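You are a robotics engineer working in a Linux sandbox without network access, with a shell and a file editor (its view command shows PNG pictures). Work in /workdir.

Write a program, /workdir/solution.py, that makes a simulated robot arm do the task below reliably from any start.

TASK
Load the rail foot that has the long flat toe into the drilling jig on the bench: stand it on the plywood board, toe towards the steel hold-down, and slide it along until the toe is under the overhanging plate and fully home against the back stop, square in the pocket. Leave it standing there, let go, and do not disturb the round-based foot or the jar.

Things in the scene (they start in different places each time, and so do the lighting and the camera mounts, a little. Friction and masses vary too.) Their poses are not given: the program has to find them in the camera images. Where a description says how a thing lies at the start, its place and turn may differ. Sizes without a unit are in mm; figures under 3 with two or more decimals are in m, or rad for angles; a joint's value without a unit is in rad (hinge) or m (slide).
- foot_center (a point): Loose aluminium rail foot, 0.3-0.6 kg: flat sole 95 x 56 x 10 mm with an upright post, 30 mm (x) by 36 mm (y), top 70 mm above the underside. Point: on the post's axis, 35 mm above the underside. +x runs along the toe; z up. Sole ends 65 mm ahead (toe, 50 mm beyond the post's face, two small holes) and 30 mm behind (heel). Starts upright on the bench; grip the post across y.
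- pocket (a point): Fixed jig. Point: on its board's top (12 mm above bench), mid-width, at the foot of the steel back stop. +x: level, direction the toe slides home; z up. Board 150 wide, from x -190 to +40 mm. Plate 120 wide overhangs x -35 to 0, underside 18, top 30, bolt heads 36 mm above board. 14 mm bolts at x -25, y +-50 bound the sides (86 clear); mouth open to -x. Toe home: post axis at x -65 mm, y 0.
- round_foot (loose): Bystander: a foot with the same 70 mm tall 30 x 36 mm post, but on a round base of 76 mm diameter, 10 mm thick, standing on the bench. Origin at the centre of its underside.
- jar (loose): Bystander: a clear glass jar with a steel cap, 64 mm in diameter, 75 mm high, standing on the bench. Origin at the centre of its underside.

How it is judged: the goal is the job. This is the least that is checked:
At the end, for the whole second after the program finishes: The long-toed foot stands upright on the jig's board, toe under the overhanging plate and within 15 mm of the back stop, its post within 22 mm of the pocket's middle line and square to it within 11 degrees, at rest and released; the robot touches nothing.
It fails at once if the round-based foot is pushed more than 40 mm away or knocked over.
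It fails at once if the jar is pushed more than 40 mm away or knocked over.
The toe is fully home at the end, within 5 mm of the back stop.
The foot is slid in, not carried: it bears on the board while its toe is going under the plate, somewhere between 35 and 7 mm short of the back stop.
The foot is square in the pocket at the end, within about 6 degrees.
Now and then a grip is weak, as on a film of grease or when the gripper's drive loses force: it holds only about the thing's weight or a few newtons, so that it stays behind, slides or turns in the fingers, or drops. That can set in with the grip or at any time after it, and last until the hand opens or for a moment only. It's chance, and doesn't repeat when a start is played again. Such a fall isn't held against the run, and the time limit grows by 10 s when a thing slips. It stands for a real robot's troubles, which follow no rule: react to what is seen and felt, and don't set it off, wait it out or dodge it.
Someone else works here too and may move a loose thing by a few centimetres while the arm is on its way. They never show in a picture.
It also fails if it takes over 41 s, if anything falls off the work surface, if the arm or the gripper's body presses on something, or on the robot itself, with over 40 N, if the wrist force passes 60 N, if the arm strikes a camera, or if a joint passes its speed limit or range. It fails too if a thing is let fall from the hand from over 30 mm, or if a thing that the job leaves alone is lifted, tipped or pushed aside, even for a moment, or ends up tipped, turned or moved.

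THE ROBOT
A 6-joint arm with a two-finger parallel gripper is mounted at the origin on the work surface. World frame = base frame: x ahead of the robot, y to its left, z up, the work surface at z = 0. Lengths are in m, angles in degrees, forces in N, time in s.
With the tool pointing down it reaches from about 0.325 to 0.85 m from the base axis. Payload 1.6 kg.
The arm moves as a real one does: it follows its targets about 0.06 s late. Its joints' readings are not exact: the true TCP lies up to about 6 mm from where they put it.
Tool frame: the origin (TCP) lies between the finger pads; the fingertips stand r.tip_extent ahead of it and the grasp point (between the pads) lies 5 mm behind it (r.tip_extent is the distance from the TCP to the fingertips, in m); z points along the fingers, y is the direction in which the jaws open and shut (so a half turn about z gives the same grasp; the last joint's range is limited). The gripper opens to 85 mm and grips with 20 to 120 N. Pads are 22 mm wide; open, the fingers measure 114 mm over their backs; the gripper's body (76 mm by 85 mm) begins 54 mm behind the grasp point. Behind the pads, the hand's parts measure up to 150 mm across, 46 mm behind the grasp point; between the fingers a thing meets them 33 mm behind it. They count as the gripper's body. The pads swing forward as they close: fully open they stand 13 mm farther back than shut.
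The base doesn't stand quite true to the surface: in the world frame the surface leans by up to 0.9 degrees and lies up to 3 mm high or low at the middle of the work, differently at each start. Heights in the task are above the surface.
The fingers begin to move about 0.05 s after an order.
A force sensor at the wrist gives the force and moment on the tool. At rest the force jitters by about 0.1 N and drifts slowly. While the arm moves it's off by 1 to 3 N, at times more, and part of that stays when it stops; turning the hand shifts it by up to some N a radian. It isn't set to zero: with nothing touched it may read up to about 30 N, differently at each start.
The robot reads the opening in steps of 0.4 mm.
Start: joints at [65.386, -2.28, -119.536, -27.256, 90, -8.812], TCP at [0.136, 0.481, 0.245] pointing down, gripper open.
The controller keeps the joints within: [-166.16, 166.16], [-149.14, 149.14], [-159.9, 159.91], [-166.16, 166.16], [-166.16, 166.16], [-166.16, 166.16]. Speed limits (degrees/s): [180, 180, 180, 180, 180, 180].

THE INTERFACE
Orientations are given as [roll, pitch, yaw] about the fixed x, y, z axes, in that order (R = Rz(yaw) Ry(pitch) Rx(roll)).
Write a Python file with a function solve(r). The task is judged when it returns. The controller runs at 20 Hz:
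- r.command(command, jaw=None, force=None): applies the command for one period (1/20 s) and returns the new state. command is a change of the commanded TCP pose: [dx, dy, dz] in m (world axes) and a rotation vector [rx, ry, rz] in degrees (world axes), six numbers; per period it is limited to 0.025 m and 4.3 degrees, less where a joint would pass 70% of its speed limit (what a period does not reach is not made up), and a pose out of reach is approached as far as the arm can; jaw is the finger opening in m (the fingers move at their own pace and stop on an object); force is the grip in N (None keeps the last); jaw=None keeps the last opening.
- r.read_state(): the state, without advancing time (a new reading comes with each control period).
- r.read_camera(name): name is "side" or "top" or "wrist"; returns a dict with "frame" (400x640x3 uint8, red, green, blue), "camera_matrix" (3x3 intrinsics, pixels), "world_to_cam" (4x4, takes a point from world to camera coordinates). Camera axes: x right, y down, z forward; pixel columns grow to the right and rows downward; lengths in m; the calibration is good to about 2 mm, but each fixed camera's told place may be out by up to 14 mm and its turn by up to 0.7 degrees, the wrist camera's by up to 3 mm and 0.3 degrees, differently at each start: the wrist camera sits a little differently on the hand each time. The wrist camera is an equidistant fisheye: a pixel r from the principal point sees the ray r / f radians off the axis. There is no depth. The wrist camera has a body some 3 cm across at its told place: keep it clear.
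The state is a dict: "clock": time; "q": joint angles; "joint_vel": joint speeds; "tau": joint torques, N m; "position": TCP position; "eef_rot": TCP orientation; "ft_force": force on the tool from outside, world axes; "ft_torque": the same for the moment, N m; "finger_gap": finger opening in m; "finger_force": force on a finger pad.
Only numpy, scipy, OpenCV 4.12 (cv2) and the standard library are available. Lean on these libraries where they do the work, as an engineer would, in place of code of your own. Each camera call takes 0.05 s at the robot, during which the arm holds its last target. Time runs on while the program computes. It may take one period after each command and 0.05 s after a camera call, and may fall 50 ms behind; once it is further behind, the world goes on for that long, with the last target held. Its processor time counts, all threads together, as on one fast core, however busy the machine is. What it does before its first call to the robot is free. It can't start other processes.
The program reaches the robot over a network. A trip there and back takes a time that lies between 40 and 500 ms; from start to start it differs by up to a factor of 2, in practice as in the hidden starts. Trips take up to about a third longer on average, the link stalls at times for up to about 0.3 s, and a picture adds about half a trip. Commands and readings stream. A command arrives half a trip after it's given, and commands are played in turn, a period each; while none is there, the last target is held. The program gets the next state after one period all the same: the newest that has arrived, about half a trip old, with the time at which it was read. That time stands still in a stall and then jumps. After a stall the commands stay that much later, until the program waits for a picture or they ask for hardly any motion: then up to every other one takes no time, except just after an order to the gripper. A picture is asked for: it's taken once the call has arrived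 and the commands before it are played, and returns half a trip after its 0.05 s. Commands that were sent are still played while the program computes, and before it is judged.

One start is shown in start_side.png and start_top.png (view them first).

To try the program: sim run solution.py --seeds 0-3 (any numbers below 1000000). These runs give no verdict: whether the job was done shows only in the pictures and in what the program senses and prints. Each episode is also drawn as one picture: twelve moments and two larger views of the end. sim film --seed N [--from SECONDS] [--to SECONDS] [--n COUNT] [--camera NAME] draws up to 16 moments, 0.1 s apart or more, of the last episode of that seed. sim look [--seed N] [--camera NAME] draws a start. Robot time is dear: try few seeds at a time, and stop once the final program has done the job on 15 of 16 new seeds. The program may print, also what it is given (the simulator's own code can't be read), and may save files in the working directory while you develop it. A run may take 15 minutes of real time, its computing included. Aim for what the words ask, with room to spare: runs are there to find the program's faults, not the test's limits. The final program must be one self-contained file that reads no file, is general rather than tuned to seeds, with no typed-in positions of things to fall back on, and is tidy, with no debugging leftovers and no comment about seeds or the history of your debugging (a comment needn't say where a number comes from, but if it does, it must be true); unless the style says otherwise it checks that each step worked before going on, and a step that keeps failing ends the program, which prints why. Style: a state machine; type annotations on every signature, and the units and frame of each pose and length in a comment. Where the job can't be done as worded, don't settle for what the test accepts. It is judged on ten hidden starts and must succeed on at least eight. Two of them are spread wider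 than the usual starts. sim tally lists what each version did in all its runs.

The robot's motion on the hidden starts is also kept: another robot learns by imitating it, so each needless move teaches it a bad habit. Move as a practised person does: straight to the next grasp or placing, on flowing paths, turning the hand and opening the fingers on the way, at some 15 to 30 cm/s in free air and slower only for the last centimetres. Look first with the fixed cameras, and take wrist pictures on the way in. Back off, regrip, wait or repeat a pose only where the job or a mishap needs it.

View /workdir/start_side.png

View /workdir/start_top.png

```bash
cd /workdir; ls -la; sim --help; sim run --help; sim look --help; sim film --help; python3 --version; nproc
```

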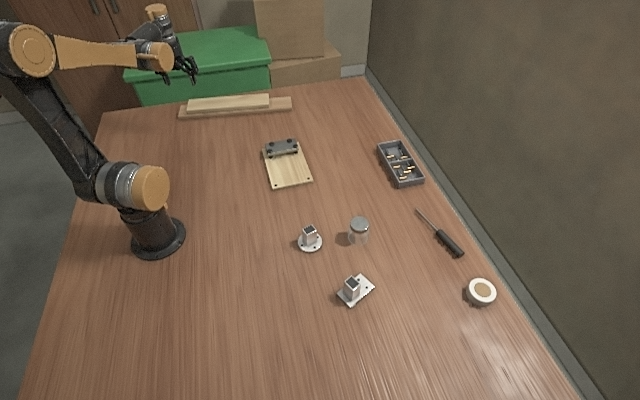

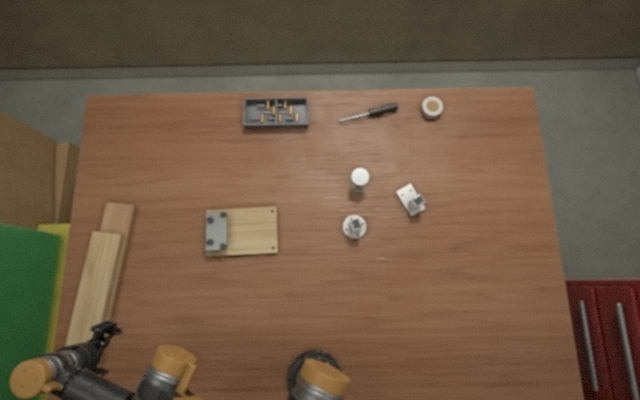

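```text
total 668
drwxr-xr-x  3 agent agent   4096 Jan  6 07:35 .
drwxr-xr-x 23 root  root    4096 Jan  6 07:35 ..
drwxr-xr-x  2 agent agent   4096 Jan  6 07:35 pics
-rw-r--r--  1 agent agent 346442 Jan  1  1970 start_side.png
-rw-r--r--  1 agent agent 322137 Jan  1  1970 start_top.png
usage: sim [-h] {run,look,film,tally} ...

positional arguments:
  {run,look,film,tally}

options:
  -h, --help            show this help message and exit
usage: sim run [-h] [--seeds SEEDS] [--film] program

positional arguments:
  program

options:
  -h, --help     show this help message and exit
  --seeds SEEDS
  --film
usage: sim look [-h] [--seed SEED] [--camera CAMERA]

options:
  -h, --help       show this help message and exit
  --seed SEED
  --camera CAMERA
usage: sim film [-h] [--seed SEED] [--from START] [--to STOP] [--n N]
                [--camera CAMERA]

options:
  -h, --help       show this help message and exit
  --seed SEED
  --from START
  --to STOP
  --n N
  --camera CAMERA
Python 3.13.15
4
```

```bash
cd /workdir; for s in 1 2 3; do sim look --seed $s; done; sim look --seed 1 --camera wrist; ls pics; sim tally
```

```text
picture: /workdir/pics/look_1.png
picture: /workdir/pics/look_2.png
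picture: /workdir/pics/look_3.png
picture: /workdir/pics/look_4.png
look_1.png
look_2.png
look_3.png
look_4.png
no runs yet
```

View /workdir/pics/look_1.png

View /workdir/pics/look_2.png

View /workdir/pics/look_3.png

View /workdir/pics/look_4.png

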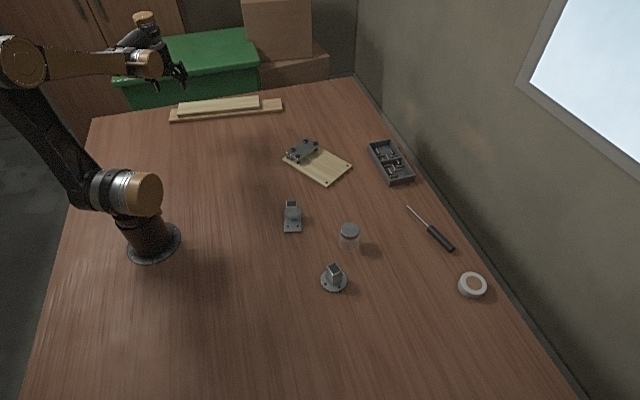

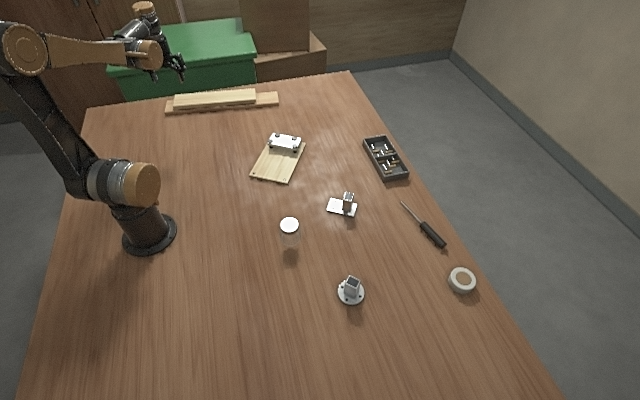

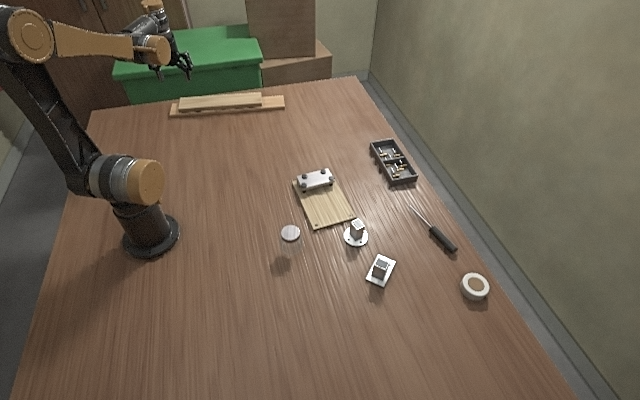

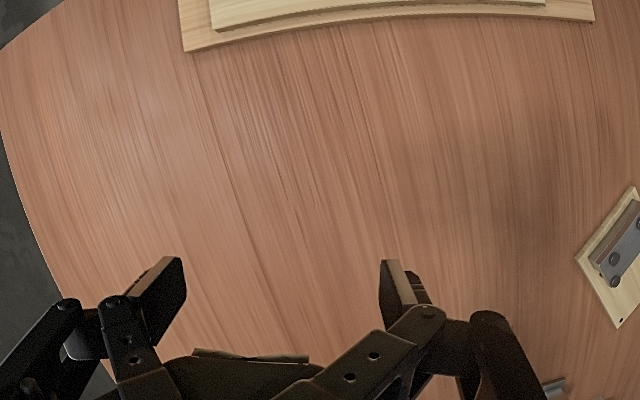

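```bash
cd /workdir; mkdir -p dev data; cat > dev/probe.py <<'EOF'
import numpy as np, pickle, time, os
def solve(r):
    out={}
    s=r.read_state(); print(s, r.tip_extent, [a for a in dir(r) if not a.startswith('_')])
    for n in ("top","side","wrist"):
        out[n]=r.read_camera(n); print(n, r.read_state()['clock'], {k:v for k,v in out[n].items() if k!='frame'})
    out['state']=r.read_state()
    pickle.dump(out,open('/workdir/data/probe_%d.pkl'%time.time_ns(),'wb'))
EOF
sim run dev/probe.py --seeds 1; ls data pics
```

```text
seed 1: ran (1.67 s)
  peaks (forces smoothed over 0.04 s; joint_speed as a share of its limit): {'wrist_N': 0.01, 'joint_speed': 0.0}
  printed:
    {'clock': 0.0, 'q': array([  65.45244585,   -2.27888472, -119.673826  ,  -27.12630908,
             90.09946835,   -8.81203613]), 'joint_vel': array([-0.02111845,  0.00476769, -0.0724682 , -0.00405997,  0.09294699,
            0.0802003 ]), 'tau': array([-1.84067577e-01, -1.96354363e+01,  1.66504834e+01, -4.30338469e+00,
           -2.88493211e-03,  2.01439215e-02]), 'position': array([0.13470127, 0.48017459, 0.24361347]), 'eef_rot': array([-179.86055288,    0.25022343,   74.2645533 ]), 'ft_force': array([ 0.64516418, -4.12572663, -1.86980408]), 'ft_torque': array([-0.03310763,  0.02281336, -0.04047625]), 'finger_force': 0.0, 'finger_gap': 0.085579} 0.014 ['PlanningError', 'command', 'read_camera', 'read_state', 'tip_extent']
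    top 0.1 {'camera_matrix': array([[361.11529371,   0.        , 321.9247536 ],
           [  0.        , 361.11529371, 201.22044967],
           [  0.        ,   0.        ,   1.        ]]), 'world_to_cam': array([[-0.04030704, -0.99911235, -0.01224156,  0.01467526],
           [-0.97879734,  0.04194397, -0.20049058,  0.52873272],
           [ 0.20082607,  0.00390083, -0.97961915,  1.10824109],
           [ 0.        ,  0.        ,  0.        ,  1.        ]])}
    side 0.225 {'camera_matrix': array([[347.345065  ,   0.        , 317.32260147],
           [  0.        , 347.345065  , 197.93462509],
           [  0.        ,   0.        ,   1.        ]]), 'world_to_cam': array([[ 0.96044027, -0.27650517, -0.033157  , -0.52262519],
           [-0.22781215, -0.71160787, -0.66461708,  0.13948273],
           [ 0.16017528,  0.64587858, -0.74644809,  1.10786277],
           [ 0.        ,  0.        ,  0.        ,  1.        ]])}
    wrist 0.35 {'camera_matrix': array([[347.65210332,   0.        , 324.74022713],
           [  0.        , 347.65210332, 200.71291866],
           [  0.        ,   0.        ,   1.        ]]), 'world_to_cam': array([[ 0.96251087, -0.27123775, -0.00170384, -0.01742138],
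           [-0.25990222, -0.92404673,  0.28033635,  0.44293089],
           [-0.07761223, -0.26938395, -0.95990032,  0.51576652],
           [ 0.        ,  0.        ,  0.        ,  1.        ]])}
1 run
data:
probe_1799220943641079290.pkl

pics:
look_1.png
look_2.png
look_3.png
look_4.png
```

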